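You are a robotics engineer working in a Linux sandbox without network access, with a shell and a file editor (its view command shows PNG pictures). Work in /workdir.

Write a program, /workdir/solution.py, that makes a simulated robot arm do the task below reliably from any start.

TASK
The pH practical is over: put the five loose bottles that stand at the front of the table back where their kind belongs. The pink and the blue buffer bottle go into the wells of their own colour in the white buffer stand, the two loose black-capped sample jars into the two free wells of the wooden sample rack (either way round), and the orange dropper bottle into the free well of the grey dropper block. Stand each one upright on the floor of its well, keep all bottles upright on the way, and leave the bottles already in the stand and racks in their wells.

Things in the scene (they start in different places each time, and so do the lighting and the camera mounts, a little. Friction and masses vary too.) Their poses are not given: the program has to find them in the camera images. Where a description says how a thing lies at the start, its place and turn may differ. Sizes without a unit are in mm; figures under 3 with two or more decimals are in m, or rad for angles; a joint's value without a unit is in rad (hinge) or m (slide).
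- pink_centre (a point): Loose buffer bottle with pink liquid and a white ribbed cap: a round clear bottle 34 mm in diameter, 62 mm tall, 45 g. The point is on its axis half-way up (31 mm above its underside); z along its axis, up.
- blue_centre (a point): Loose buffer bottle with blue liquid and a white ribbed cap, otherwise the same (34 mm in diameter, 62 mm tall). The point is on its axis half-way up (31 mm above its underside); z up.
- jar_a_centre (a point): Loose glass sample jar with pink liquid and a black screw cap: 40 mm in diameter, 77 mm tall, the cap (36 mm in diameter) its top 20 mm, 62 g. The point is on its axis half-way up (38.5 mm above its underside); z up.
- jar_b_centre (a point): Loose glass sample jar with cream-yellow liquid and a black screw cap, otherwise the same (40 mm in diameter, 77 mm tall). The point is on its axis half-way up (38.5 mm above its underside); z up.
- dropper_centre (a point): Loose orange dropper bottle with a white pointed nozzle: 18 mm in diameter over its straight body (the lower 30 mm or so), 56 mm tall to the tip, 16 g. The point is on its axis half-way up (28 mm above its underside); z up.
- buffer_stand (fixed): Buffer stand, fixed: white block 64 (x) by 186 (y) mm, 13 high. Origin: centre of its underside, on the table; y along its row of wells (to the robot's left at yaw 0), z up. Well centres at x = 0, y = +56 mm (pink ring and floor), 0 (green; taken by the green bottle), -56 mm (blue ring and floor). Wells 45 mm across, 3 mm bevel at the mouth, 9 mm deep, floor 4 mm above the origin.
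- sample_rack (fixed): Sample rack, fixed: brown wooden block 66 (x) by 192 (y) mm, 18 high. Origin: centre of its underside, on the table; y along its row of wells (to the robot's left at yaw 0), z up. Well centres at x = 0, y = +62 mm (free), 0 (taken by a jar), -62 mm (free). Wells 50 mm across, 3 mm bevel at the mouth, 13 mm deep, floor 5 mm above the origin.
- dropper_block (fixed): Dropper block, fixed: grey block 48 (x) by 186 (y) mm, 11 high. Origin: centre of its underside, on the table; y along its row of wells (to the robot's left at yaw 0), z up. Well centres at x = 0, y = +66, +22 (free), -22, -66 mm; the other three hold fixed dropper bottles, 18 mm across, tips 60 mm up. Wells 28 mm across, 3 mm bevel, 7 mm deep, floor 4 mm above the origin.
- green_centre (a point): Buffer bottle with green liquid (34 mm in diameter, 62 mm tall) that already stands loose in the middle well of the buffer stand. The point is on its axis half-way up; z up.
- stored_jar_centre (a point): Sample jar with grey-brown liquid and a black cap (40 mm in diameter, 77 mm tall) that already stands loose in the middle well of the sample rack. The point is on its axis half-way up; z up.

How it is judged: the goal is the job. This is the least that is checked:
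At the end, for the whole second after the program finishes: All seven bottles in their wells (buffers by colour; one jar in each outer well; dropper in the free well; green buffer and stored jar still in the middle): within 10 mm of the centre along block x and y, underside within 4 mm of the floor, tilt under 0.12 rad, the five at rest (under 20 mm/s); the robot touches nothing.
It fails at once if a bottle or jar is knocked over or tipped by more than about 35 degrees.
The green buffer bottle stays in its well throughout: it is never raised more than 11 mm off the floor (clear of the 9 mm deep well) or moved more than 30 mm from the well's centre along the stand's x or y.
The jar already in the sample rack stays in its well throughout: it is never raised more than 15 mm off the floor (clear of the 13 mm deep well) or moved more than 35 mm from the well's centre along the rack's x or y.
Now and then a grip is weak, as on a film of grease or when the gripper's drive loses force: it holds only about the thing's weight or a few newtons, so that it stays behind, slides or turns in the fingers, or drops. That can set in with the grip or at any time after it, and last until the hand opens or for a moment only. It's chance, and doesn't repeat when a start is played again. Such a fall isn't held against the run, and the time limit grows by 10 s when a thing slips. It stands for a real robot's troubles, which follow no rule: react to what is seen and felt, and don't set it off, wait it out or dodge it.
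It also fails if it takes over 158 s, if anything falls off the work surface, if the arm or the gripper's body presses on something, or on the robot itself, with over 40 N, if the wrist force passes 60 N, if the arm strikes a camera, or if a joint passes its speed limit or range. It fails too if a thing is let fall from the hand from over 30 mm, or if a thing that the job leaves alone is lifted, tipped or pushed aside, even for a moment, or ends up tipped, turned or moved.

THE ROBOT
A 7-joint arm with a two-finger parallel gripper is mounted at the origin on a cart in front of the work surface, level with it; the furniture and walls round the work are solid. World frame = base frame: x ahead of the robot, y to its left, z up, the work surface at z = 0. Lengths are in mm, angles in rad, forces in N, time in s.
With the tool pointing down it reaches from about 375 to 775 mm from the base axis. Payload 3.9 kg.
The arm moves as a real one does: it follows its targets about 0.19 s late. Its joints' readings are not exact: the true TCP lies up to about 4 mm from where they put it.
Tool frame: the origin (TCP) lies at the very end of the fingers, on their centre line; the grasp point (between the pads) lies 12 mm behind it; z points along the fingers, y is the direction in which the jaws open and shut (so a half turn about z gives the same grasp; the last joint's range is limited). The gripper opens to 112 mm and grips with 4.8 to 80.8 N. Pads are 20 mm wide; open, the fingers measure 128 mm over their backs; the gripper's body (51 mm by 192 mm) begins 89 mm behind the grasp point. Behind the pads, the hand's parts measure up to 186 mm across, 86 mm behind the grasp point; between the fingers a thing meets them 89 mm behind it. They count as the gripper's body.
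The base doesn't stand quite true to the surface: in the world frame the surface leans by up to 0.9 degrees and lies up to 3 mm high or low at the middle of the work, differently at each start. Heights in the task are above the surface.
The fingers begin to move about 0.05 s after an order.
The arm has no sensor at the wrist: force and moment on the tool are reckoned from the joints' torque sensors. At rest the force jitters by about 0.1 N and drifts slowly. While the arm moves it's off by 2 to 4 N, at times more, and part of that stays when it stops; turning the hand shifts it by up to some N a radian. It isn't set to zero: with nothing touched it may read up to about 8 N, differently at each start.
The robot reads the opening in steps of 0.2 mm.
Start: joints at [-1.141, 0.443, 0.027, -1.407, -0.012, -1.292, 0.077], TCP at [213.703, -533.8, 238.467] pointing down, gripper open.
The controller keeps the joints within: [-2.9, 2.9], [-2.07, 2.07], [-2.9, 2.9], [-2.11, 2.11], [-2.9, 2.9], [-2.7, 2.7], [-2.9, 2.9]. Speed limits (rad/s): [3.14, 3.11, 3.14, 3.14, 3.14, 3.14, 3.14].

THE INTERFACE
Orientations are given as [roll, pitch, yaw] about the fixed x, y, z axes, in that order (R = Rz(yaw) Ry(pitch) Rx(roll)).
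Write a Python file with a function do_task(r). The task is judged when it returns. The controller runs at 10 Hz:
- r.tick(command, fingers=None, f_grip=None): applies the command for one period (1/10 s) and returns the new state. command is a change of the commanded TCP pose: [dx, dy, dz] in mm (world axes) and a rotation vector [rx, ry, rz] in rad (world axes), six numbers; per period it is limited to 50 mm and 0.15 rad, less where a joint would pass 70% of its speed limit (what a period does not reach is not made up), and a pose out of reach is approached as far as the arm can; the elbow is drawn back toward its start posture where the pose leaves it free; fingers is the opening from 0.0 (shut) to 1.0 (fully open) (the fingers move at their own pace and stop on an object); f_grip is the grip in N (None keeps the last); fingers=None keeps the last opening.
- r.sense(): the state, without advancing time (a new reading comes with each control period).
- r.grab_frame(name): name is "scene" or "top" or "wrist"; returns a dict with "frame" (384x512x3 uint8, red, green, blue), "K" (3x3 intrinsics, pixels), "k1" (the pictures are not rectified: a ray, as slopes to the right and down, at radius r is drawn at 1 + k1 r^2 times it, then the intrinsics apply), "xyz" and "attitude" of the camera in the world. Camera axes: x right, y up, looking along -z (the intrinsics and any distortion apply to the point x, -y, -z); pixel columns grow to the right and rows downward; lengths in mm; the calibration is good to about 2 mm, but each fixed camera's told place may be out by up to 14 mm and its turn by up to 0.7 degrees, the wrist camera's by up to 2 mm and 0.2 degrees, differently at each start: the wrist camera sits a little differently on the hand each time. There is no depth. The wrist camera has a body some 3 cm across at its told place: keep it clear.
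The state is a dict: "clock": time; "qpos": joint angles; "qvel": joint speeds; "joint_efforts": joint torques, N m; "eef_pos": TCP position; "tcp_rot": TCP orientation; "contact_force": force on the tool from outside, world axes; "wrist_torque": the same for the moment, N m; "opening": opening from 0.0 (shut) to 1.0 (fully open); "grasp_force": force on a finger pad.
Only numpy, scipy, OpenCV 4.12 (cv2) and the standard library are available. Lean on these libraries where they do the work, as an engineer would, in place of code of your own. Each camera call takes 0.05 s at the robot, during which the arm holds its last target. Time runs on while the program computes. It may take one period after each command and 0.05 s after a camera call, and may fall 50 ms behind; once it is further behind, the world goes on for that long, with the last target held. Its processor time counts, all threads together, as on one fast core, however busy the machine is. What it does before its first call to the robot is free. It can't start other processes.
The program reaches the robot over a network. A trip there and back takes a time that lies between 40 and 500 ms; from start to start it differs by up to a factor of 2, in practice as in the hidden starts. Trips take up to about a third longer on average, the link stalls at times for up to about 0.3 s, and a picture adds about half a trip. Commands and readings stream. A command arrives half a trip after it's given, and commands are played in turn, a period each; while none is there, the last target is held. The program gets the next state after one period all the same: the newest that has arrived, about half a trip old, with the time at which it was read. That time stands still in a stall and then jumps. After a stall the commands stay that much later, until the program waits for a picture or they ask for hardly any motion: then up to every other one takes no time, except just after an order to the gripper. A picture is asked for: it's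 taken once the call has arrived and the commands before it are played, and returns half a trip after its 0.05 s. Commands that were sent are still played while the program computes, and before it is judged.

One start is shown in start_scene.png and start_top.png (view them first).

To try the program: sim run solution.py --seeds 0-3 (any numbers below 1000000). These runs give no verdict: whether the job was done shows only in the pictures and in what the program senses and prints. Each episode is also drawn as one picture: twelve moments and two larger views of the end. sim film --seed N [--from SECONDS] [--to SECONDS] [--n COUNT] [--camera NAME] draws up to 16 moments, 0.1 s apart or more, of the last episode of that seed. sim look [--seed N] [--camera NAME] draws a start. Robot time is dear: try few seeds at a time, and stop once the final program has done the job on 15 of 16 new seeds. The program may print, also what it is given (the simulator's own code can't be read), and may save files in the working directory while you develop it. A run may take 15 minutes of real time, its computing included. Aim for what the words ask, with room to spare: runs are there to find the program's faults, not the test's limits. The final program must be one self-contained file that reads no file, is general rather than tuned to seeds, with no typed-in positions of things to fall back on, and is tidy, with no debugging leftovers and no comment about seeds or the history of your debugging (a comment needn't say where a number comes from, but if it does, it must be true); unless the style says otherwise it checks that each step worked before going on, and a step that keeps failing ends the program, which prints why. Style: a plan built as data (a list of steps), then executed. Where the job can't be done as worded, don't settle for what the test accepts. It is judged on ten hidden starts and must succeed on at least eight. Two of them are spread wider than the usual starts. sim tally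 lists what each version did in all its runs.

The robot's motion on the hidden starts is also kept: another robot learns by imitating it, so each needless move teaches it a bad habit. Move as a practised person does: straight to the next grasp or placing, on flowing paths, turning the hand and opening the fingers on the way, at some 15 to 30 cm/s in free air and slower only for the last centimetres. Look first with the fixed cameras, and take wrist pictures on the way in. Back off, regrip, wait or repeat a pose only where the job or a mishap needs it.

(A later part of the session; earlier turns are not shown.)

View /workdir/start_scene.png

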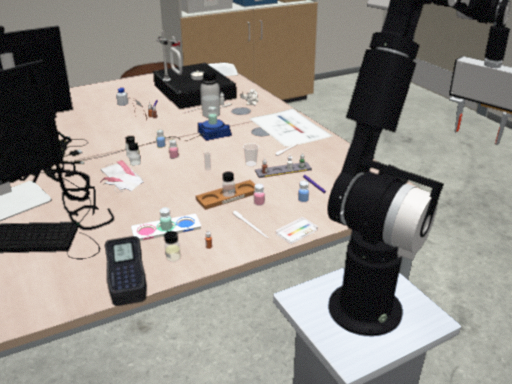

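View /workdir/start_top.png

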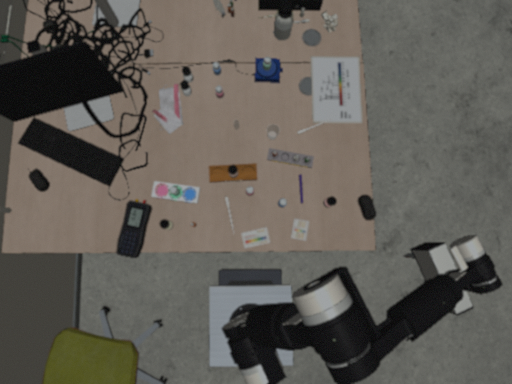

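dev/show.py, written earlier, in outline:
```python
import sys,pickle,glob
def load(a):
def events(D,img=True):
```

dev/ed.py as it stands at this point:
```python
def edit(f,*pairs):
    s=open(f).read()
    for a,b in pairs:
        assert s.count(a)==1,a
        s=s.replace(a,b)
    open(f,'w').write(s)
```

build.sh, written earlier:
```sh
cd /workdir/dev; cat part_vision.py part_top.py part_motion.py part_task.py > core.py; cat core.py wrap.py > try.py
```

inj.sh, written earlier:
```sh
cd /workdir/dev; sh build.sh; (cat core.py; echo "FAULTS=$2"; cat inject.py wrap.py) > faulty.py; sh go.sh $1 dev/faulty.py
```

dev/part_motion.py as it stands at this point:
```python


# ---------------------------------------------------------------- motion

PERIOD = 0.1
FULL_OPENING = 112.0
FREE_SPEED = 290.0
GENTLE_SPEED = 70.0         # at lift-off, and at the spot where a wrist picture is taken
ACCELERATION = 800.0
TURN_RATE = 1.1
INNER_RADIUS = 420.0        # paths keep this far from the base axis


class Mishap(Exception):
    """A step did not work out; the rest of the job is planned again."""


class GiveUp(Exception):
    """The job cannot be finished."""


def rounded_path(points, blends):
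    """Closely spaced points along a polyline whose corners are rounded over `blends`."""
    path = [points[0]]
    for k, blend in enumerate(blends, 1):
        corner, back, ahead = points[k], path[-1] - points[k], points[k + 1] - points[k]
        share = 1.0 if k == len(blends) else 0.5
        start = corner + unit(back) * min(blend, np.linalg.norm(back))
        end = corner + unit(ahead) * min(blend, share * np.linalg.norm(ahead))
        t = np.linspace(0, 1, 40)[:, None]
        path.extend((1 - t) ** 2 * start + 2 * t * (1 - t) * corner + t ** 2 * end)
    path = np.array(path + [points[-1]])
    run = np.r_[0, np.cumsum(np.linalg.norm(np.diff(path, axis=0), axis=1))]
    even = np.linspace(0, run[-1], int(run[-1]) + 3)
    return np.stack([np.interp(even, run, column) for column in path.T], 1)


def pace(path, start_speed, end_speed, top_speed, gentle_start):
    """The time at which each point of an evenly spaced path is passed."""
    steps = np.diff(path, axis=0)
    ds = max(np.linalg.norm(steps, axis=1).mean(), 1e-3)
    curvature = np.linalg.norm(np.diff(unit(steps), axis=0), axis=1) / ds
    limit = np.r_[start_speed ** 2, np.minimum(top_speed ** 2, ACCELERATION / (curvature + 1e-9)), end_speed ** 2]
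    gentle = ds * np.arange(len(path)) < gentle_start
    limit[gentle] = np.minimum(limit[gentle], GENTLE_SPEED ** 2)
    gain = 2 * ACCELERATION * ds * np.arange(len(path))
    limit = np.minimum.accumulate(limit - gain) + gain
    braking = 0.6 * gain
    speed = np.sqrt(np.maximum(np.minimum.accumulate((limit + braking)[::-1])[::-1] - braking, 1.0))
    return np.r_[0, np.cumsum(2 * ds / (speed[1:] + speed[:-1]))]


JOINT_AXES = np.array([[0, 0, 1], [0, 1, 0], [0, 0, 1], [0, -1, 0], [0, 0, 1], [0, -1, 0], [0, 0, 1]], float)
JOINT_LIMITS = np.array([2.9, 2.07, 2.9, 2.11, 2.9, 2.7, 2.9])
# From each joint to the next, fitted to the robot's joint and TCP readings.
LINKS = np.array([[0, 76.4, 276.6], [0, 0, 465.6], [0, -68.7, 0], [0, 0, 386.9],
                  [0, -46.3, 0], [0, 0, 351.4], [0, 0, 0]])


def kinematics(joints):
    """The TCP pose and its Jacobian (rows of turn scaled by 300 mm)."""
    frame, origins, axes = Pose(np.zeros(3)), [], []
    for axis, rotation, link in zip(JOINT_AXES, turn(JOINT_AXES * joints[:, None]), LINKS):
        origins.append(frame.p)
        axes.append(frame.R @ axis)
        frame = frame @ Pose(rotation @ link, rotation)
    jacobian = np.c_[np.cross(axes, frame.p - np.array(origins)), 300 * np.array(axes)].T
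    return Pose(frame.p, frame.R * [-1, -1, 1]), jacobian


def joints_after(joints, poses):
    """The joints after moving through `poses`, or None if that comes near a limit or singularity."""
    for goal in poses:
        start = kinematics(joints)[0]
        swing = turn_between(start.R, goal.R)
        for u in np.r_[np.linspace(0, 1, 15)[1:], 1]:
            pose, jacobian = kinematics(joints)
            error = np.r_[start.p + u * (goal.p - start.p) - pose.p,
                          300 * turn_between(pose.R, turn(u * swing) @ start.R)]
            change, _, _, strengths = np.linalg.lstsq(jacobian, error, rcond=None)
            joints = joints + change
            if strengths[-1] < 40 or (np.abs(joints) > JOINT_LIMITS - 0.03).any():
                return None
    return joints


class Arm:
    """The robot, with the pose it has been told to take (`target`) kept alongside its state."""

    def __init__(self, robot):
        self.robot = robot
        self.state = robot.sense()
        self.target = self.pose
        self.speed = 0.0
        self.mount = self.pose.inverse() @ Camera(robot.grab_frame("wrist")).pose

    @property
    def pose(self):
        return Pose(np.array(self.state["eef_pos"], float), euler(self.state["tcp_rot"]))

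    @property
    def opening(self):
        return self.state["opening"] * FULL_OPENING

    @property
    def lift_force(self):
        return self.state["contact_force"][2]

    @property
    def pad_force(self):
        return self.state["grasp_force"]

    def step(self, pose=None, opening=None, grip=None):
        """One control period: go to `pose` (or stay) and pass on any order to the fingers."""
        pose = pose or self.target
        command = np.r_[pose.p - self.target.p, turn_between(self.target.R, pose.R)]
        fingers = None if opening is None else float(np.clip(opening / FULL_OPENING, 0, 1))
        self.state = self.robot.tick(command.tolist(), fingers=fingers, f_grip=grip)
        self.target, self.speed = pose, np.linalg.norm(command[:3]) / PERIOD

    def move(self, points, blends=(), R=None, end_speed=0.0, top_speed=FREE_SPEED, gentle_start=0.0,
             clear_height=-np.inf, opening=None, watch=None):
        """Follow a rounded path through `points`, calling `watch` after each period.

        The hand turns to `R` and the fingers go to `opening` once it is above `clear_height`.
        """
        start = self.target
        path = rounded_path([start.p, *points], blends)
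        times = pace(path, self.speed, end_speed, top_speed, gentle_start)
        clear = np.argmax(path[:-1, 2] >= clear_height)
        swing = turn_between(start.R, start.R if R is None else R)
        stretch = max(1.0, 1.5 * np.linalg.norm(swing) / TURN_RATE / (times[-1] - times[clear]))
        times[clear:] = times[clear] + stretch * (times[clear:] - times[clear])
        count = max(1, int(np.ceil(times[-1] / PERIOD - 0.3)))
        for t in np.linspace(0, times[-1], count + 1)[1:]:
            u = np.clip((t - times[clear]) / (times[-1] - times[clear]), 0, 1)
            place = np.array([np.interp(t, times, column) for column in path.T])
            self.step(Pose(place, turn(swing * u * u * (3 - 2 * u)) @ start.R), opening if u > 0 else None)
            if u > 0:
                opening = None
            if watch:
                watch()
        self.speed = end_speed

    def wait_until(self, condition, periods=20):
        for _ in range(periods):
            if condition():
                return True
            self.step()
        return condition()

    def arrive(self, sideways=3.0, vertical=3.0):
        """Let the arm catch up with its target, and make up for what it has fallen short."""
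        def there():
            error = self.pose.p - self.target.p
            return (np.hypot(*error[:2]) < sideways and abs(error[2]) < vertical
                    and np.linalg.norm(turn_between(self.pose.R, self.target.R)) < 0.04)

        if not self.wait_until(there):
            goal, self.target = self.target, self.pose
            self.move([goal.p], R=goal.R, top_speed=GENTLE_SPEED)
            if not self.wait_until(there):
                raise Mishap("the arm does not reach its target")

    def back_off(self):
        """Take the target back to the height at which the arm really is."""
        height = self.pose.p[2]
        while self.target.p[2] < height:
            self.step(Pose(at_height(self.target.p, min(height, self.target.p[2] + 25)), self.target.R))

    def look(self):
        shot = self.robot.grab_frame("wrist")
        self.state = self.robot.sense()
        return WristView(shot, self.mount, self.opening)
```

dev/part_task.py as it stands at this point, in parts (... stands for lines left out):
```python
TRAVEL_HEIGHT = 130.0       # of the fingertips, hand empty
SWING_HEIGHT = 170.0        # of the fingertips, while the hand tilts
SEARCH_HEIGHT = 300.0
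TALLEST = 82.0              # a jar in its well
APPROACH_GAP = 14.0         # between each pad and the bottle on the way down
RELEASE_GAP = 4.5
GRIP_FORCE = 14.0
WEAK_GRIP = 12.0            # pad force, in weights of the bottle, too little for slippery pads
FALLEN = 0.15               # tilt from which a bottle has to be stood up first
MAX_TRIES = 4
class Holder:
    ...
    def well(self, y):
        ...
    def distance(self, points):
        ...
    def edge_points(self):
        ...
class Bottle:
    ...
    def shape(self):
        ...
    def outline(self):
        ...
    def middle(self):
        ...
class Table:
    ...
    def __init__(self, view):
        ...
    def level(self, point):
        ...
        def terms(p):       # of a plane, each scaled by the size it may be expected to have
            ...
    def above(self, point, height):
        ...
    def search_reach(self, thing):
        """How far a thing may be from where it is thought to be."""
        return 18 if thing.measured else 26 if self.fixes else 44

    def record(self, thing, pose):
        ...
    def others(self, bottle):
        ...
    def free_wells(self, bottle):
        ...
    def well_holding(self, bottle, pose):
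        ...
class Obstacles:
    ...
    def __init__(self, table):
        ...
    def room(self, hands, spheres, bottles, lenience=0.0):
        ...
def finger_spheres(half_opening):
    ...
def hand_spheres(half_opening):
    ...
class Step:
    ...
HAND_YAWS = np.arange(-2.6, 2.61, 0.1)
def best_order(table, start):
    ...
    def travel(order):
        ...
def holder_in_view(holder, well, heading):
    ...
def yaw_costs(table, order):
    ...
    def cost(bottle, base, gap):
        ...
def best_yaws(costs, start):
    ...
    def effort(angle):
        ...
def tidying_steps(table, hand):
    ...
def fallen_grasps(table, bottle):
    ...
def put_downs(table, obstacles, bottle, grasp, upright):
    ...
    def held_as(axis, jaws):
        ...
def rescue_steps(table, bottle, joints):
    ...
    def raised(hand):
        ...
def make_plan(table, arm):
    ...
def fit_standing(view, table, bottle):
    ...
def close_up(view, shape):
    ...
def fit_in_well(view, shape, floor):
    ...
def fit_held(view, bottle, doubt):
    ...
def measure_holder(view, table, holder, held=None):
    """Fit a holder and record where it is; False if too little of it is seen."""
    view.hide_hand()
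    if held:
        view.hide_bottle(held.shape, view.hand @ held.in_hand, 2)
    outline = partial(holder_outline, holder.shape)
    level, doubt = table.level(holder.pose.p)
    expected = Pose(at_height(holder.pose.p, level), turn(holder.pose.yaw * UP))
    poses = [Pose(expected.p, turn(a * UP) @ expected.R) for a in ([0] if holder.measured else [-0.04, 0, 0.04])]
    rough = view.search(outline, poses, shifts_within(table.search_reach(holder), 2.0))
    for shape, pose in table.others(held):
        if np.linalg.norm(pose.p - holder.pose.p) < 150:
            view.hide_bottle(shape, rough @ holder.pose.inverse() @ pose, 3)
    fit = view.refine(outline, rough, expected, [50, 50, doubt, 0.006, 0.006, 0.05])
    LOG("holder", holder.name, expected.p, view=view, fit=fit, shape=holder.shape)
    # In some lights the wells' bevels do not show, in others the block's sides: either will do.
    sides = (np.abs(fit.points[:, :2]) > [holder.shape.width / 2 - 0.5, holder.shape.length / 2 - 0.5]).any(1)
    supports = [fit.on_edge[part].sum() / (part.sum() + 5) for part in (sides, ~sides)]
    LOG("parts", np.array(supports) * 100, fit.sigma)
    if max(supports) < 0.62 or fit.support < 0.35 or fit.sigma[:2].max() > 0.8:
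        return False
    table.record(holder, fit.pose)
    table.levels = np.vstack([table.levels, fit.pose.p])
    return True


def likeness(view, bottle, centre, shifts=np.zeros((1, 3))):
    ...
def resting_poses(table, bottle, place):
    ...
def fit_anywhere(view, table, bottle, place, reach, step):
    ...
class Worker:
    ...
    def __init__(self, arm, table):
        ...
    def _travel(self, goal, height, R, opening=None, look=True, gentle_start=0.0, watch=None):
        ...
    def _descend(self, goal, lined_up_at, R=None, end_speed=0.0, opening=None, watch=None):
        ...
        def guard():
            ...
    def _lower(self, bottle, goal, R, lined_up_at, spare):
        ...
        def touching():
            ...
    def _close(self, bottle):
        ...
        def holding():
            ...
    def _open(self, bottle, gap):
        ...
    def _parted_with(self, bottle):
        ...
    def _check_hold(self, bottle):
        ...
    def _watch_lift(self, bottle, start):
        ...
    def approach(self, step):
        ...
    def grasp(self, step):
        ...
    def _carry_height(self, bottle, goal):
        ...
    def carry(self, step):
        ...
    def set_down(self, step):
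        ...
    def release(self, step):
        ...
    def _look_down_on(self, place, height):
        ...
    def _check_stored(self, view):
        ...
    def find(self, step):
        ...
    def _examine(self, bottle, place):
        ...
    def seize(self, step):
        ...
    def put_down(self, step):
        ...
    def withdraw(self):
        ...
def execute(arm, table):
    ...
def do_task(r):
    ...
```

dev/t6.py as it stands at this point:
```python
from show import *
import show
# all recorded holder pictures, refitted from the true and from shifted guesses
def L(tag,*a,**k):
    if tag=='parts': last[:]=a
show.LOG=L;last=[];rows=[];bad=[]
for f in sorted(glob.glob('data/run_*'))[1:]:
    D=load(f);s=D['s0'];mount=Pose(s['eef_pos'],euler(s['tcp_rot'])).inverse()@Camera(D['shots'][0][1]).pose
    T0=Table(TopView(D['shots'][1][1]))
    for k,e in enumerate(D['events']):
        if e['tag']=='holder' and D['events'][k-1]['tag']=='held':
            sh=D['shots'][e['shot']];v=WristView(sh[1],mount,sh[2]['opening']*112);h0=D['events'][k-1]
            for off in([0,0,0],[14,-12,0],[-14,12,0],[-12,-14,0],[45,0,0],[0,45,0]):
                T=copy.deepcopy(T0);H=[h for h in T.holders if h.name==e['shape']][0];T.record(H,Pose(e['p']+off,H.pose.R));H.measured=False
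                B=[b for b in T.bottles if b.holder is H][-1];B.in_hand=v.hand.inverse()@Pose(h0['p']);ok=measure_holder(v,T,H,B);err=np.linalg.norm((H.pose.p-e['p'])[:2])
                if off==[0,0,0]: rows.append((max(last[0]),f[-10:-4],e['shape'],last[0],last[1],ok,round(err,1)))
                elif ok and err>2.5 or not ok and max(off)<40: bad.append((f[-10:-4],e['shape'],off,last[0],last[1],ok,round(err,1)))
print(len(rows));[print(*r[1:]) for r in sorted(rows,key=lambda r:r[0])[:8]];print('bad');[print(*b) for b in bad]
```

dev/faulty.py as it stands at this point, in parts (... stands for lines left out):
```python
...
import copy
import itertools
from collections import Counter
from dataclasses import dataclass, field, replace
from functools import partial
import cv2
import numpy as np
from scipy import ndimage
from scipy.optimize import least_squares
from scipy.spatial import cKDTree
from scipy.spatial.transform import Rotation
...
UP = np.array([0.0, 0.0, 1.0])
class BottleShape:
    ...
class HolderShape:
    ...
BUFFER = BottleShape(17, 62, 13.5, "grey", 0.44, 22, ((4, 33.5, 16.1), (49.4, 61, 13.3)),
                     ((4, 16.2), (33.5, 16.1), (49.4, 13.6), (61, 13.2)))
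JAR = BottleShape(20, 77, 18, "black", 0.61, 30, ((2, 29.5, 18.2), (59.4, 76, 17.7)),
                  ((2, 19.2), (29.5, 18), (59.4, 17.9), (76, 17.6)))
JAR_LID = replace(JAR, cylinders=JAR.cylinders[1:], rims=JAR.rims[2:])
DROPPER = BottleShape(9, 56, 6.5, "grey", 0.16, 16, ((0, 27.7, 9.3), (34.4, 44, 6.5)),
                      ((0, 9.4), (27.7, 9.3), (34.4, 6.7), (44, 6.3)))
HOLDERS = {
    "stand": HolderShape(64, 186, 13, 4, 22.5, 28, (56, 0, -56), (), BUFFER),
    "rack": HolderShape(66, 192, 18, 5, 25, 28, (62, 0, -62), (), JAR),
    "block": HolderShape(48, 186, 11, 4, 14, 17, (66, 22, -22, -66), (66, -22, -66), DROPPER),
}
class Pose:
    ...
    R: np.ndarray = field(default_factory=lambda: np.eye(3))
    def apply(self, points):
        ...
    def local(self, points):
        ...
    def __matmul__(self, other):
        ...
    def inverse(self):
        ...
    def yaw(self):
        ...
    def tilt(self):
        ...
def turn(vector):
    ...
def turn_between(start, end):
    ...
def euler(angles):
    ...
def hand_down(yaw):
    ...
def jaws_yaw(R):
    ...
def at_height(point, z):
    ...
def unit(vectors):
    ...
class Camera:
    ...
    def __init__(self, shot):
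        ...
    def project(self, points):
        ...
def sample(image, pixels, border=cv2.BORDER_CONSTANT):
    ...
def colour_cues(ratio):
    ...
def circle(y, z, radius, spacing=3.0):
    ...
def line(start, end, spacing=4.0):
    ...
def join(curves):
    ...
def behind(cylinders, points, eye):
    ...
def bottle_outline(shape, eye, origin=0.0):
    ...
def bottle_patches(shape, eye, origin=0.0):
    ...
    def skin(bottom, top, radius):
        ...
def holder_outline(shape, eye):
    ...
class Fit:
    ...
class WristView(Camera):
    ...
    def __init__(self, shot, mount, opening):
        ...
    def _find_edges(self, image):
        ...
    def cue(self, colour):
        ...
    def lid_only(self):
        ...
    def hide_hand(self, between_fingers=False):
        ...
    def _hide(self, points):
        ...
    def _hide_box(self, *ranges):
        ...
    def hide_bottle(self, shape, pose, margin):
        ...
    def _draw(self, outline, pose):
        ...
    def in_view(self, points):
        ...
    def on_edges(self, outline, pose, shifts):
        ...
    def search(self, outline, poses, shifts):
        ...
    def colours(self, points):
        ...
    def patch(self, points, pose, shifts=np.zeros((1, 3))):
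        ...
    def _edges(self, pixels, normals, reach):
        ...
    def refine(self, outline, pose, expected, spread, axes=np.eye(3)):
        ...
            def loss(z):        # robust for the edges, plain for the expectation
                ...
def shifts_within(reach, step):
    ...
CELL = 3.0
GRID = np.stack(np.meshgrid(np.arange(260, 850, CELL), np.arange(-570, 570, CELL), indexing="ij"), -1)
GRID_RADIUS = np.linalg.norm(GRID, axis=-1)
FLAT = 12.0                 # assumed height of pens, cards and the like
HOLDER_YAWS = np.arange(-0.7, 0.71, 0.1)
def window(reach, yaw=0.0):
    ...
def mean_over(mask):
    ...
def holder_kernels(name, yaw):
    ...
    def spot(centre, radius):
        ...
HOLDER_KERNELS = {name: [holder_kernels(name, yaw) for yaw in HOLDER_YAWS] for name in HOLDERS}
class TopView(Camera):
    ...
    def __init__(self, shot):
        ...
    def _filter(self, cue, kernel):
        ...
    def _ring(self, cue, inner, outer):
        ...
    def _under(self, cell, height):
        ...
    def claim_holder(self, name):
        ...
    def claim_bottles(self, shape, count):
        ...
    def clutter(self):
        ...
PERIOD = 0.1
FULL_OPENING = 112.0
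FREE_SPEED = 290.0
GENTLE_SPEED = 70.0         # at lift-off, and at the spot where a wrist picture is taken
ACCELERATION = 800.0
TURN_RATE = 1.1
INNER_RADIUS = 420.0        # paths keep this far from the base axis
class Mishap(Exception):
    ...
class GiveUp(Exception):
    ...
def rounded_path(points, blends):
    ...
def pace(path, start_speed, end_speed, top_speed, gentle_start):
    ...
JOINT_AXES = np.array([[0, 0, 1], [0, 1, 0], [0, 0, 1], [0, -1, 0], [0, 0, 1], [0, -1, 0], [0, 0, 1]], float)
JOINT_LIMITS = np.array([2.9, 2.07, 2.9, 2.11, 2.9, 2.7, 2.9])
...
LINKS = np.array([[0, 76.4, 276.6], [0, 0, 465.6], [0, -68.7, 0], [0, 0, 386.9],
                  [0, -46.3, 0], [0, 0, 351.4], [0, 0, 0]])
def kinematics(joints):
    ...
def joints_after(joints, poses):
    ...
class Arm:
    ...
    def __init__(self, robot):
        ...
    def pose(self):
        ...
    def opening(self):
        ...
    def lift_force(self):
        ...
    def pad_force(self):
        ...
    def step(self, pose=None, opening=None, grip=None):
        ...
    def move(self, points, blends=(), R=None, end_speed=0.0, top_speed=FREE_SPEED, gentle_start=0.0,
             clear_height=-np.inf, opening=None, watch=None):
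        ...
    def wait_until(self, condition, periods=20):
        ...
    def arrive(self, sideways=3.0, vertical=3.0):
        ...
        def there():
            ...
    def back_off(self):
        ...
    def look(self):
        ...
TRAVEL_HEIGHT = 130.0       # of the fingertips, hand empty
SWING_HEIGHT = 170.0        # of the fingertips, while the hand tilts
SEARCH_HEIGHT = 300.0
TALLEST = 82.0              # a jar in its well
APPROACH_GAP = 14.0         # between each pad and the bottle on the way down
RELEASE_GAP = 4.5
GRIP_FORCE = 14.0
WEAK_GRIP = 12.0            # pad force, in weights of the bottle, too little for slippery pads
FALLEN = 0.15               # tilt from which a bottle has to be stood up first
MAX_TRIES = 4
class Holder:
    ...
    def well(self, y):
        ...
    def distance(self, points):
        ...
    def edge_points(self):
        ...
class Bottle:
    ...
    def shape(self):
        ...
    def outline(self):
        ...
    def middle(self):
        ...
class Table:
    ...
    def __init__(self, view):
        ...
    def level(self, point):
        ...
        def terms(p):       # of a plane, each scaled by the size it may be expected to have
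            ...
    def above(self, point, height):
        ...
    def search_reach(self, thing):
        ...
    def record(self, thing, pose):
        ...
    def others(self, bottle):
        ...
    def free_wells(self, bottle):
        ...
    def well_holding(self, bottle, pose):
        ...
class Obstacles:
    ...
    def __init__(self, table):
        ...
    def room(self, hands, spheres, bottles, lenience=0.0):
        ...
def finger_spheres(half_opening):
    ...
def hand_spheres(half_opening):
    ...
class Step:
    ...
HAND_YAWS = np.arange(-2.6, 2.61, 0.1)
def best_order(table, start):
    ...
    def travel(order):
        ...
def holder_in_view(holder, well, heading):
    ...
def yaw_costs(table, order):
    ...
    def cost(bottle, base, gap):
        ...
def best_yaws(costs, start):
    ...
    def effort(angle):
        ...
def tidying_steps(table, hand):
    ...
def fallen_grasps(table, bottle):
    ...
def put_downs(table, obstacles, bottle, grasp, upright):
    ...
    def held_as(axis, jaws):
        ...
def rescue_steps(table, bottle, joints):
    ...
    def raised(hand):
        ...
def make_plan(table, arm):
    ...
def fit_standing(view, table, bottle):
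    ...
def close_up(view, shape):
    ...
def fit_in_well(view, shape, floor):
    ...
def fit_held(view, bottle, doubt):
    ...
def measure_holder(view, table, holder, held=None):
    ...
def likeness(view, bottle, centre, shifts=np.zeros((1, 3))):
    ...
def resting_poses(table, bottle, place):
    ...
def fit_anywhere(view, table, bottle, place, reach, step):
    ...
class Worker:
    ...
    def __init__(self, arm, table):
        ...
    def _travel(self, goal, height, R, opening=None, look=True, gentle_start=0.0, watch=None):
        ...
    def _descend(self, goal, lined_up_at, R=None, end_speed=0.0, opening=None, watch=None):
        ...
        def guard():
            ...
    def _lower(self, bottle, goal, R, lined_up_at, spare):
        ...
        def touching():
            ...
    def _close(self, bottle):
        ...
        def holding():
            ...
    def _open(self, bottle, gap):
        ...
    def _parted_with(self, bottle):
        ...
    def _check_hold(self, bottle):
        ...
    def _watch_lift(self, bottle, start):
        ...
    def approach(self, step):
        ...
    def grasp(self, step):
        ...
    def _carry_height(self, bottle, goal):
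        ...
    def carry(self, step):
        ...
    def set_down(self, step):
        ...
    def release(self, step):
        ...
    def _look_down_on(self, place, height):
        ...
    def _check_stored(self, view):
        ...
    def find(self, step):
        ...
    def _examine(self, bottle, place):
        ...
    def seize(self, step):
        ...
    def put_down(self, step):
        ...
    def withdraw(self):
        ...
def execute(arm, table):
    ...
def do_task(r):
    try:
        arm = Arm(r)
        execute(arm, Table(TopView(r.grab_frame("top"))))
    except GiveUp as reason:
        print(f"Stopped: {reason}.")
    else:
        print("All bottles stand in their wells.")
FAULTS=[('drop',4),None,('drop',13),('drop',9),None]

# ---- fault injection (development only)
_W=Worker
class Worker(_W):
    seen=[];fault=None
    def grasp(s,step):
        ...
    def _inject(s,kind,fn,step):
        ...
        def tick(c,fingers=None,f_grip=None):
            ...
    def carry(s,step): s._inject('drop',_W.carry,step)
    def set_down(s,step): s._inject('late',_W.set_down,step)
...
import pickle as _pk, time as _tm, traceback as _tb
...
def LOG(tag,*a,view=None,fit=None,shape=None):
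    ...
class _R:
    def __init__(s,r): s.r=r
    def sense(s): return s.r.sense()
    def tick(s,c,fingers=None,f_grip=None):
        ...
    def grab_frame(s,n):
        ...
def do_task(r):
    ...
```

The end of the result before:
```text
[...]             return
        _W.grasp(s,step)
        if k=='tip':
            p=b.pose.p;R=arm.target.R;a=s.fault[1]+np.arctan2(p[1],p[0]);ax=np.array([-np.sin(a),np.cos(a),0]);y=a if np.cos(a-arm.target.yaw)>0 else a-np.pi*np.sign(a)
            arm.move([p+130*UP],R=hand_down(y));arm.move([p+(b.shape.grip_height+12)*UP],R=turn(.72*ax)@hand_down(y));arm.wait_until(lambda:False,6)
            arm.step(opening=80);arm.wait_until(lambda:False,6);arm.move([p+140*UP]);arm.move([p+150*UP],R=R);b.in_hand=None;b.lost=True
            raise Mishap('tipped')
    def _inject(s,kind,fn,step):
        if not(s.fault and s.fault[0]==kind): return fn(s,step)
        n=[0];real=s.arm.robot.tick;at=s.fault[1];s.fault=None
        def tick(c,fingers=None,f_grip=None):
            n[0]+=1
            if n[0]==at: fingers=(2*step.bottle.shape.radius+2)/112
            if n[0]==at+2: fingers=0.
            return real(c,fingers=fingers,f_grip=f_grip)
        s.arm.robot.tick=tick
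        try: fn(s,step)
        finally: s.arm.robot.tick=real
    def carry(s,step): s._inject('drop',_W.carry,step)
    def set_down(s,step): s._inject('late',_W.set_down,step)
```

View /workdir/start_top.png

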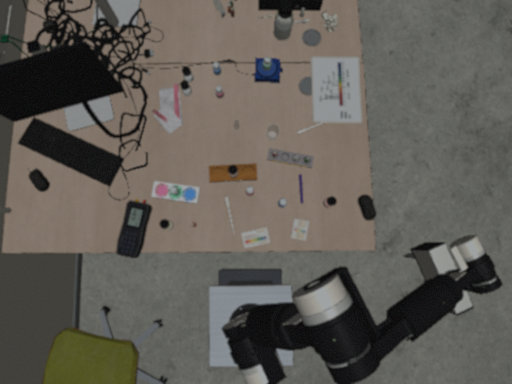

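```bash
cd /workdir/dev; cat t3.py | head -30; cat > t8.py <<'E'
from show import *
import pickle
O=pickle.load(open('/tmp/O.pkl','rb'));print(type(O),len(O));print(O[0] if isinstance(O,list) else list(O.items())[0])
# nearest reach with q4 at its limit, any swivel
from scipy.optimize import minimize
for z in (16,30,130):
  for lean in (0,0.1,0.2):
    def pose(q): return kinematics(q)[0]
    d=np.array([-np.sin(lean),0,-np.cos(lean)])
    q0=np.array([0,0.3,0,-2.0,0,-0.8,0]);res=[]
    for q3 in(-0.8,-0.4,0,0.4,0.8):
        r=least_squares(lambda v:(lambda P:np.r_[P.p[1],P.p[2]-z,300*(P.R[:,2]-d)])(pose(np.array([v[0],v[1],q3,-2.11,v[2],v[3],0]))),[0,.3,0,-.8])
        v=r.x;res.append(pose(np.array([v[0],v[1],q3,-2.11,v[2],v[3],0])).p[0].round())
    print(z,lean,res)
E
OMP_NUM_THREADS=1 python3 t8.py
```

```text
from show import *
import time
L=pickle.load(open('data/looks.pkl','rb'));O=pickle.load(open('/tmp/O.pkl','rb'))
class A: target=Pose(np.array([213.7,-533.8,238.5]),hand_down(-1.19))
tt=[];turns=[];rooms=[]
for s in sorted(L):
    t=time.process_time();T=Table(TopView(L[s]));P=make_plan(T,A);tt.append(time.process_time()-t);o=O[s]
    d=[np.linalg.norm(h.pose.p[:2]-o[h.name][0]) for h in T.holders]
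    bs=sorted(o['buffer'][:2],key=lambda q:-q[2])
    d+=[min(np.linalg.norm(b.pose.p[:2]-q[0]) for q in o['jar'][:2]) for b in T.bottles[2:4]]+[np.linalg.norm(b.pose.p[:2]-q[0]) for b,q in zip(T.bottles[4:],bs+o['dropper'][:1])]
    if max(d)>5: print(s,np.array(d))
    y=[p.yaw for p in P if p.yaw is not None];turns.append(np.abs(np.diff([-1.19]+y)).sum())
    if s<10: print(s,[p.bottle.name[:4] for p in P[::5]],np.array(y))
print(np.mean(tt),np.mean(turns),max(turns))
<class 'dict'> 120
(0, {'stand': (array([ 698.5, -139.6]), np.float64(-0.062123166769743055), np.float32(1.3501847), np.float32(0.70048237)), 'rack': (array([717.8, 106.7]), np.float64(0.07036117687821375), np.float32(0.7942852), np.float32(0.41690618)), 'block': (array([559.1, 375. ]), np.float64(0.09304401222616421), np.float32(0.9169192), np.float32(0.5918852)), 'jar': [(array([443.8,  94.3]), np.float32(0.9686828), np.float32(-0.070706144)), (array([577.6,   6.1]), np.float32(0.934377), np.float32(-0.04706939)), (array([475.1, 452.9]), np.float32(0.39136523), np.float32(-0.18232353))], 'buffer': [(array([ 536.5, -234.9]), np.float32(0.95700574), np.float32(-0.06366356)), (array([ 407.4, -338.1]), np.float32(0.94601625), np.float32(-0.1674984)), (array([464.8, 209.7]), np.float32(0.4888286), np.float32(-0.050556496))], 'dropper': [(array([391.8, 265.2]), np.float32(0.70860213), np.float32(0.0074251015)), (array([ 459.6, -306.2]), np.float32(0.06504226), np.float32(0.00681642))]})
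16 0 [np.float64(344.0), np.float64(379.0), np.float64(418.0), np.float64(455.0), np.float64(487.0)]
16 0.1 [np.float64(312.0), np.float64(346.0), np.float64(383.0), np.float64(418.0), np.float64(450.0)]
16 0.2 [np.float64(280.0), np.float64(313.0), np.float64(348.0), np.float64(383.0), np.float64(414.0)]
30 0 [np.float64(343.0), np.float64(377.0), np.float64(415.0), np.float64(451.0), np.float64(483.0)]
30 0.1 [np.float64(311.0), np.float64(344.0), np.float64(379.0), np.float64(414.0), np.float64(445.0)]
30 0.2 [np.float64(279.0), np.float64(311.0), np.float64(345.0), np.float64(379.0), np.float64(410.0)]
130 0 [np.float64(317.0), np.float64(345.0), np.float64(376.0), np.float64(407.0), np.float64(436.0)]
130 0.1 [np.float64(284.0), np.float64(311.0), np.float64(341.0), np.float64(372.0), np.float64(400.0)]
130 0.2 [np.float64(252.0), np.float64(278.0), np.float64(308.0), np.float64(339.0), np.float64(367.0)]
```

```bash
cd /workdir/dev; cat > t8.py <<'E'
import pickle,numpy as np
np.set_printoptions(precision=0,suppress=True,linewidth=200)
O=pickle.load(open('/tmp/O.pkl','rb'))
P=np.array([q[0] for o in O.values() for q in o['jar'][:2]+o['buffer'][:2]+o['dropper'][:1]])
r=np.linalg.norm(P,axis=1);print(np.sort(r)[:30],np.sort(r)[-10:],np.histogram(r,12)[0]);print(np.sort(P[:,0])[:20]);a=np.degrees(np.arctan2(P[:,1],P[:,0]));print(a.min(),a.max())
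for h in('stand','rack','block'):
    H=np.array([o[h][0] for o in O.values()]);r=np.linalg.norm(H,axis=1);print(h,r.min(),r.max(),H.min(0),H.max(0),np.ptp([o[h][1] for o in O.values()]))
E
python3 t8.py
(cat core.py; cat <<'E'
def LOG(*a,**k): pass
def do_task(r):
    np.set_printoptions(precision=2,suppress=True,linewidth=200)
    arm=Arm(r);T=Table(TopView(r.grab_frame("top")));ob=Obstacles(T)
    A=np.arange(-0.6,0.6,0.05)
    room=[ob.room([Pose(np.array([rr*np.cos(a),rr*np.sin(a),30]),hand_down(a+1.57)) for rr in (370,400,430)],finger_spheres(5),T.others(None)).min() for a in A]
    a=A[np.argmax(room)];print(a,max(room));d=np.array([np.cos(a),np.sin(a),0])
    arm.move([d*440+150*UP],R=hand_down(a-1.2),opening=10)
    for rr in(415,400,385,370):
        arm.move([d*rr+130*UP]);arm.move([d*rr+28*UP],top_speed=190)
        for k in range(3):
            for _ in range(3): arm.step()
            print(rr,arm.pose.p-arm.target.p,turn_between(arm.pose.R,arm.target.R),np.array(arm.state['qpos']))
        arm.move([d*rr+130*UP])
        for _ in range(5): arm.step()
        print('  up',arm.pose.p-arm.target.p)
E
) > p2.py; cd ..; sim run dev/p2.py --seeds 0
```

```text
[421. 423. 426. 426. 427. 427. 427. 427. 429. 429. 430. 430. 431. 431. 431. 431. 433. 433. 433. 434. 434. 434. 435. 435. 435. 436. 436. 436. 436. 436.] [605. 608. 609. 613. 614. 615. 615. 617. 633. 640.] [46 61 73 63 82 68 74 52 43 28  8  2]
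[319. 319. 321. 324. 324. 324. 324. 324. 324. 327. 330. 330. 330. 330. 333. 333. 336. 336. 336. 336.]
-50.8551709050045 48.810891025704244
stand 533.0598834966332 728.341552842751 [ 476. -380.] [716. 354.] 0.40254414789378634
rack 522.8148489818075 729.4856971813704 [ 511. -373.] [721. 370.] 0.4009782551787793
block 522.1164415105995 730.0429165693625 [ 476. -372.] [717. 375.] 0.3961885146331041
seed 0: ran (18.82 s, 0.33 s of it while the program computed)
  peaks (forces smoothed over 0.04 s; joint_speed as a share of its limit): {'wrist_N': 1.48, 'joint_speed': 0.29}
  printed:
    0.35000000000000087 31.779527091052678
    415 [ 0.14 -0.15  2.05] [ 0.  0. -0.] [ 0.48  0.44 -0.05 -2.1   0.04 -0.6   1.26]
    415 [-0.57 -0.69  0.69] [0. 0. 0.] [ 0.49  0.44 -0.06 -2.1   0.04 -0.6   1.25]
    415 [-1.54 -1.14  0.05] [ 0. -0.  0.] [ 0.5   0.45 -0.07 -2.1   0.05 -0.6   1.25]
      up [-0.19 -0.25 -0.16]
    400 [ 0.38 -0.26  2.34] [ 0.  0. -0.] [ 0.61  0.45 -0.2  -2.1   0.15 -0.6   1.15]
    400 [ 0.3  -0.28  1.01] [ 0.  0. -0.] [ 0.61  0.46 -0.2  -2.1   0.16 -0.6   1.15]
    400 [ 0.12 -0.37  0.69] [0. 0. 0.] [ 0.61  0.46 -0.2  -2.1   0.16 -0.6   1.15]
      up [-0.41 -0.46 -0.26]
    385 [ 0.44 -0.2   2.75] [ 0.  0. -0.] [ 0.73  0.48 -0.35 -2.1   0.28 -0.6   1.03]
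    385 [ 0.32 -0.27  1.06] [ 0.  0. -0.] [ 0.73  0.48 -0.35 -2.1   0.28 -0.6   1.03]
    385 [ 0.14 -0.38  0.71] [0. 0. 0.] [ 0.73  0.48 -0.35 -2.1   0.28 -0.6   1.03]
      up [-0.38 -0.53 -0.28]
    370 [ 0.5  -0.17  2.9 ] [-0.  0. -0.] [ 0.85  0.52 -0.5  -2.1   0.42 -0.62  0.9 ]
    370 [ 0.3  -0.21  1.06] [ 0.  0. -0.] [ 0.85  0.52 -0.51 -2.1   0.43 -0.61  0.89]
    370 [ 0.1  -0.34  0.7 ] [ 0.  0. -0.] [ 0.85  0.52 -0.51 -2.1   0.43 -0.61  0.89]
      up [-0.38 -0.52 -0.41]
seed 0 drawn, picture: /workdir/pics/film_21_0.png
1 run
```

```bash
cd /workdir/dev; cat > e.py <<'E'
from ed import edit
edit('part_motion.py',
("""            change, _, _, strengths = np.linalg.lstsq(jacobian, error, rcond=None)
            joints = joints + change
            if strengths[-1] < 40 or (np.abs(joints) > JOINT_LIMITS - 0.03).any():
                return None
""","""            change, _, _, strengths = np.linalg.lstsq(jacobian, error, rcond=None)
            if abs(joints[ELBOW] + change[ELBOW]) > JOINT_LIMITS[ELBOW]:       # the other joints take over
                jacobian[:, ELBOW] = 0
                change, _, _, strengths = np.linalg.lstsq(jacobian, error, rcond=None)
            joints = joints + change
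            if strengths[-1] < 40 or np.delete(JOINT_LIMITS - np.abs(joints), ELBOW).min() < 0.03:
                return None
"""),
("JOINT_LIMITS = np.array([2.9, 2.07, 2.9, 2.11, 2.9, 2.7, 2.9])\n","JOINT_LIMITS = np.array([2.9, 2.07, 2.9, 2.11, 2.9, 2.7, 2.9])\nELBOW = 3\n"))
edit('part_task.py',("18 if thing.measured else 26 if self.fixes else 44","18 if thing.measured else 32 if self.fixes else 44"))
E
python3 e.py; sh build.sh; export OMP_NUM_THREADS=1
cat > t9.py <<'E'
from show import *
np.set_printoptions(precision=2,suppress=True)
q=np.array([-1.141, 0.443, 0.027, -1.407, -0.012, -1.292, 0.077]);a=.35;d=np.array([np.cos(a),np.sin(a),0]);R=hand_down(a-1.2)
for rr in (415,400,385,370,350,330): print(rr,joints_after(q,[Pose(np.array([500,-200,150.]),R),Pose(d*440+150*UP,R),Pose(d*rr+130*UP,R),Pose(d*rr+28*UP,R)]))
E
python3 t9.py; sed -i 's/\[14,-12,0\],\[-14,12,0\],\[-12,-14,0\],\[45,0,0\],\[0,45,0\]/[14,-12,0],[-14,12,0],[-20,-20,0],[0,28,0],[0,-28,0]/' t6.py; python3 t6.py
```

```text
415 None
400 None
385 None
370 None
350 None
330 None
74
967671 rack [52.3 26.7] [0.2 0.5 2.7] False 0.0
860332 rack [79.8 57.9] [0.1 0.1 0.5] True 0.1
095245 rack [80.2 83.6] [0.1 0.1 0.4] True 0.2
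226377 block [85.2 83.6] [0.1 0.1 0.5] True 0.0
541220 rack [90.  84.8] [0.1 0.1 0.5] True 0.0
541220 stand [73.4 90.5] [0.1 0.2 0.8] True 0.0
053833 rack [91.3 87.5] [0.1 0.1 0.4] True 0.0
877107 rack [88.9 91.3] [0.1 0.1 0.4] True 0.0
bad
967671 rack [14, -12, 0] [50.8 26.7] [0.2 0.5 2.7] False 18.4
967671 rack [-14, 12, 0] [52.3 25. ] [0.2 0.6 3. ] False 18.4
967671 rack [-20, -20, 0] [85.7 17.6] [0.4 0.7 3.9] True 7.9
967671 rack [0, 28, 0] [50.8 24.4] [0.2 0.6 3.1] False 28.0
967671 rack [0, -28, 0] [69.1 17.6] [0.4 0.7 3.8] True 7.5
```

```bash
cd /workdir/dev; export OMP_NUM_THREADS=1
cat > t9.py <<'E'
from show import *
np.set_printoptions(precision=2,suppress=True)
q=np.array([-1.141, 0.443, 0.027, -1.407, -0.012, -1.292, 0.077]);a=.35;d=np.array([np.cos(a),np.sin(a),0]);R=hand_down(a-1.2)
print(kinematics(q)[0], 'ELBOW' in globals())
for P in [Pose(np.array([500,-200,150.]),R),Pose(d*440+150*UP,R),Pose(d*415+130*UP,R),Pose(d*415+28*UP,R),Pose(d*385+28*UP,R),Pose(d*370+28*UP,R),Pose(d*340+28*UP,R)]:
    q=joints_after(q,[P]);print(q, np.linalg.svd(kinematics(q)[1])[1],np.linalg.svd(np.delete(kinematics(q)[1],3,1))[1])
E
python3 t9.py; sed -i 's/^print(len(rows));/print(np.sort([r[4][:2].max() for r in rows])[-12:].round(2).tolist());print(len(rows));/' t6.py; python3 t6.py | head -1
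```

```text
Pose(p=array([ 213.61, -533.78,  238.49]), R=array([[ 0.37, -0.93, -0.  ],
       [-0.93, -0.37,  0.  ],
       [-0.  , -0.  , -1.  ]])) True
[-0.47  0.41  0.22 -1.7  -0.1  -1.04  0.63] [965.41 903.4  439.35 399.72 149.06 137.03] [910.1  686.51 426.7  374.91 148.66  33.17]
[ 0.11  0.21  0.39 -2.   -0.1  -0.95  1.4 ] [939.9  782.86 451.42 343.38 150.9  125.17] [790.87 629.11 436.02 331.96 125.32  33.19]
[ 0.12  0.19  0.38 -2.09 -0.09 -0.88  1.4 ] [947.26 753.23 451.82 324.06 152.9  116.36] [762.24 625.5  437.89 312.81 116.92  33.52]
[0.18, 0.19, 0.19, 0.21, 0.22, 0.24, 0.25, 0.27, 0.28, 0.37, 0.38, 0.51]
Traceback (most recent call last):
  File "/workdir/dev/t9.py", line 6, in <module>
    q=joints_after(q,[P]);print(q, np.linalg.svd(kinematics(q)[1])[1],np.linalg.svd(np.delete(kinematics(q)[1],3,1))[1])
                                                 ~~~~~~~~~~^^^
  File "<string>", line 611, in kinematics
TypeError: 'NoneType' object is not subscriptable
```

```bash
cd /workdir/dev; export OMP_NUM_THREADS=1
cat > t9b.py <<'E'
from show import *
np.set_printoptions(precision=2,suppress=True,linewidth=200)
for f in sorted(glob.glob('data/run_*'))[-5:]:
    Q=np.array([t[2]['qpos'] for t in load(f)['ticks']]);print(np.quantile(Q[:,2],[0,.1,.5,.9,1]),Q.min(0),Q.max(0))
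E
python3 t9b.py
```

```text
[-0.95 -0.35 -0.    0.2   0.3 ] [-1.28  0.21 -0.95 -2.11 -0.73 -1.72 -1.44] [ 1.46  1.03  0.3  -0.98  1.2  -0.28  2.58]
[-0.11 -0.06  0.04  0.31  0.41] [-1.14  0.22 -0.11 -2.07 -0.35 -2.03 -2.44] [ 0.74  1.13  0.41 -0.79  1.04 -0.59  1.63]
[-0.09 -0.04  0.04  0.3   0.34] [-1.14  0.28 -0.09 -2.04 -0.54 -2.24  0.08] [ 0.65  1.45  0.34 -0.38  0.42 -0.63  2.55]
[0.02 0.03 0.06 0.09 0.11] [-1.14  0.39  0.02 -1.73 -0.06 -1.29  0.08] [-0.29  0.73  0.11 -1.19 -0.01 -0.79  0.68]
[-0.08 -0.06 -0.    0.07  0.1 ] [-1.14  0.26 -0.08 -2.01 -0.07 -1.43  0.08] [ 0.81  0.78  0.1  -1.33  0.05 -0.62  1.75]
```

```bash
cd /workdir/dev; cat > e.py <<'E'
from ed import edit
edit('part_motion.py',
("""            change, _, _, strengths = np.linalg.lstsq(jacobian, error, rcond=None)
            if abs(joints[ELBOW] + change[ELBOW]) > JOINT_LIMITS[ELBOW]:       # the other joints take over
                jacobian[:, ELBOW] = 0
                change, _, _, strengths = np.linalg.lstsq(jacobian, error, rcond=None)
            joints = joints + change
""","""            _, strengths, (*_, swivel) = np.linalg.svd(jacobian)
            joints = joints + np.linalg.pinv(jacobian) @ error
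            # The controller draws the arm's swivel back, but swivels it to keep the elbow in range.
            joints -= 0.3 * joints[2] * swivel[2] * swivel
            joints -= min(joints[ELBOW] + JOINT_LIMITS[ELBOW], 0) / swivel[ELBOW] * swivel
"""))
edit('part_task.py',("fit.sigma[:2].max() > 0.8","fit.sigma[:2].max() > 0.6"))
E
python3 e.py; sh build.sh; export OMP_NUM_THREADS=1; python3 t9.py;  sh inj.sh 4,7 "[('drop',4),None,('drop',13),('drop',9),None]"
```

```text
Pose(p=array([ 213.61, -533.78,  238.49]), R=array([[ 0.37, -0.93, -0.  ],
       [-0.93, -0.37,  0.  ],
       [-0.  , -0.  , -1.  ]])) True
[-0.36  0.44  0.07 -1.66 -0.03 -1.04  0.57] [966.43 907.79 432.24 408.76 151.46 136.18] [913.11 686.2  428.4  377.66 149.92  33.16]
[ 0.39  0.26  0.06 -1.93 -0.02 -0.95  1.31] [946.52 794.55 440.85 357.71 154.06 124.9 ] [801.59 632.63 439.18 339.46 127.94  34.11]
[ 0.44  0.25  0.   -2.01 -0.   -0.88  1.29] [953.01 766.55 442.17 338.2  156.11 116.24] [774.64 627.47 441.56 320.96 119.57  34.43]
[ 0.45  0.43 -0.   -2.11  0.   -0.6   1.29] [1006.33  776.99  434.32  322.09  146.1   102.22] [786.41 671.28 433.75 289.08 102.9   36.12]
[ 0.7   0.48 -0.32 -2.11  0.26 -0.59  1.05] [981.68 761.37 446.08 307.24 145.9  102.75] [762.6  639.3  444.07 280.29 102.83  33.69]
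[ 0.83  0.52 -0.48 -2.11  0.41 -0.61  0.91] [959.54 758.   459.82 297.55 145.54 103.51] [758.   609.6  454.18 274.66 104.31  31.17]
[ 1.08  0.67 -0.84 -2.11  0.79 -0.71  0.55] [892.09 760.5  493.37 284.41 144.68 107.86] [763.9  551.79 451.92 266.46 113.05  22.29]
seed 4: ran (110.91 s, 4.46 s of it while the program computed)
  {'wrist_N': 18.39, 'joint_speed': 0.44}
      inject first jar ('drop', 4)
    carry (first jar): it slipped out of the fingers
    carry (first jar): the grip went weak, so it was put back
      inject dropper None
      inject second jar ('drop', 13)
    carry (second jar): it slipped out of the fingers
      inject pink bottle ('drop', 9)
    carry (pink bottle): it slipped out of the fingers
      inject blue bottle None
    All bottles stand in their wells.
== /workdir/dev/data/run_1799221399369742.pkl
first  t 2.3 err[ 16. -11.] s0.89 c0.7 w38.4
first  t 5.7 err[-4.  3.] s0.93 c0.6 w37.9
first  t 8.8 err[ 2. -0.] s0.85 c0.5 w36.7 held[-1.3 -1.   1.8] tl0.01 s0.94 H[ 0.5 10.   0.7] s0.85(93/72) dn[ 0.5 -0.6  1.8] F10 gmin13.9 dw0.0 st[ 0.4 -0.5  0.8] tl0.00 s1.00
droppe t15.0 err[-1.  0.] s0.99 c0.6 w17.8 held[ 0.3 -2.3 -1.5] tl0.01 s0.93 H[-5.1  3.   1.6] s0.98(92/93) dn[ 0.6 -0.5 -1.4] F9 gmin14.0 dw0.0 st[ 0.4 -1.1 -0.3] tl0.01 s0.98
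second t22.7 err[-4. -2.] s0.87 c0.6 w37.2 <stored@247 s0.96 tl0.01> <far@247> <stored@257 s0.86 tl0.01> <far@257 s0.72 tl1.57> <near@270 s0.69 tl1.57> w38.8 dn[-0.1 -0.1 -3.4] F14 gmin13.9 dw0.0 <near@388 s0.61 tl1.58> w39.1 dn[ 0.2 -0.1 -1.5] F9 gmin13.8 dw0.2 <near@501 s0.93 tl0.02>
second t55.9 err[1. 1.] s0.83 c0.6 w37.6 held[-0.4 -2.6  0.6] tl0.00 s1.00 H[ 1.5 -0.9 -0.2] s0.74(94/61) dn[ 0.5 -0.5  1.4] F17 gmin14.0 dw0.0 st[-0.3 -1.4  0.8] tl0.00 s1.00
pink b t62.7 err[-1.  3.] s0.95 c0.8 w34.1 <stored@610 s0.90 tl0.03> <stored@610 s0.88 tl0.06> <stored@610 s0.77 tl0.01> <far@610 s0.79 tl1.57> <near@623 s0.84 tl1.57> w33.6 dn[ 0.2 -0.5  0. ] F19 gmin14.0 dw0.0 <near@738 s0.78 tl1.55> w34.1 dn[ 0.1 -0.2 -3.4] F9 gmin14.0 dw0.0 <near@854 s0.89 tl0.00>
pink b t94.5 err[-0. -0.] s0.89 c0.7 w34.1 held[-0.3 -1.6 -0.8] tl0.01 s0.93 H[10.  -1.3  3. ] s0.92(94/87) dn[ 0.3 -0.4  0.7] F18 gmin14.0 dw0.0 st[ 0.3 -0.4  0.7] tl0.01 s0.87
blue b t102.5 err[-2. -2.] s0.98 c0.7 w34.1 held[-0.3 -1.8 -0.2] tl0.01 s0.93 H[-1.3  0.5  0.3] s0.96(94/91) dn[-0.3 -1.  -3.8] F-0 gmin14.0 dw0.0 st[-0.3 -0.8  0.8] tl0.01 s0.92
seed 7: ran (91.31 s, 3.26 s of it while the program computed)
  {'wrist_N': 26.29, 'joint_speed': 0.44}
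      inject second jar ('drop', 4)
    carry (second jar): it slipped out of the fingers
      inject first jar None
      inject dropper ('drop', 13)
    carry (dropper): it slipped out of the fingers
      inject blue bottle ('drop', 9)
    carry (blue bottle): it slipped out of the fingers
      inject pink bottle None
    All bottles stand in their wells.
== /workdir/dev/data/run_1799221371932466.pkl
second t 2.4 err[5. 2.] s0.77 c0.8 w37.2
second t 5.2 err[-2.  2.] s0.86 c0.7 w37.2 held[-0.  -3.3  1.6] tl0.01 s1.00 H[-1.8 -0.4  2. ] s0.62(93/43) dn[-0.3 -1.4  0.1] F4 gmin13.9 dw0.5 st[-1.  -1.3 -0.4] tl0.00 s0.90
first  t12.2 err[-0.  1.] s0.73 c0.5 w38.8 held[ 1.2 -2.4 -0.4] tl0.01 s0.93 H[ 2.  -6.1 -0.9] s0.44(78/24) dn[0.6 0.5 0.1] F1 gmin8.9 dw0.0 st[-0.3  1.5  0.4] tl0.00 s0.93
droppe t18.6 err[-1. -3.] s0.93 c0.7 w17.5 H[-1.6  3.7  3.1] s0.99(92/96) <far@209 s0.73 tl1.57> <near@222 s0.64 tl1.57> w17.5 dn[ 0.1 -0.1  2.4] F17 gmin14.0 dw0.0 <near@341 s0.90 tl0.01>
droppe t38.5 err[-0.  0.] s0.96 c0.7 w17.8 held[-0.7 -2.9  0.1] tl0.02 s0.95 H[ 1.  -2.5  1. ] s1.00(93/96) dn[ 0.2 -0.7  0. ] F18 gmin14.0 dw0.0 st[-0.1 -0.7  0.5] tl0.01 s1.00
blue b t46.1 err[-1.  3.] s0.94 c0.7 w34.1 H[-1.3  0.7  0.7] s0.96(92/92) <far@456 s0.82 tl1.57> <near@469 s0.83 tl1.57> w34.1 dn[-1.3 -0.7 -0.9] F26 gmin14.0 dw0.0 <near@583 s0.73 tl1.56> w34.1 dn[ 0.3 -0.9 -5.4] F8 gmin14.0 dw0.0 <near@705 s0.95 tl0.01>
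blue b t77.8 err[-0.  0.] s0.93 c0.8 w34.1 held[ 0.7 -2.  -0.3] tl0.01 s0.89 H[-3.5 -0.2  1.6] s0.90(94/84) dn[-0.9  1.8  0.9] F14 gmin14.0 dw0.0 st[-0.9  1.6 -0.4] tl0.01 s0.86
pink b t84.2 err[-2.  1.] s0.92 c0.9 w34.1 held[ 0.9 -2.3 -0.5] tl0.00 s0.91 H[2.2 0.8 1.1] s0.98(93/94) dn[ 0.4 -0.2  1.4] F19 gmin14.0 dw0.0 st[ 0.3 -0.3  1.1] tl0.00 s0.89
2 run
```

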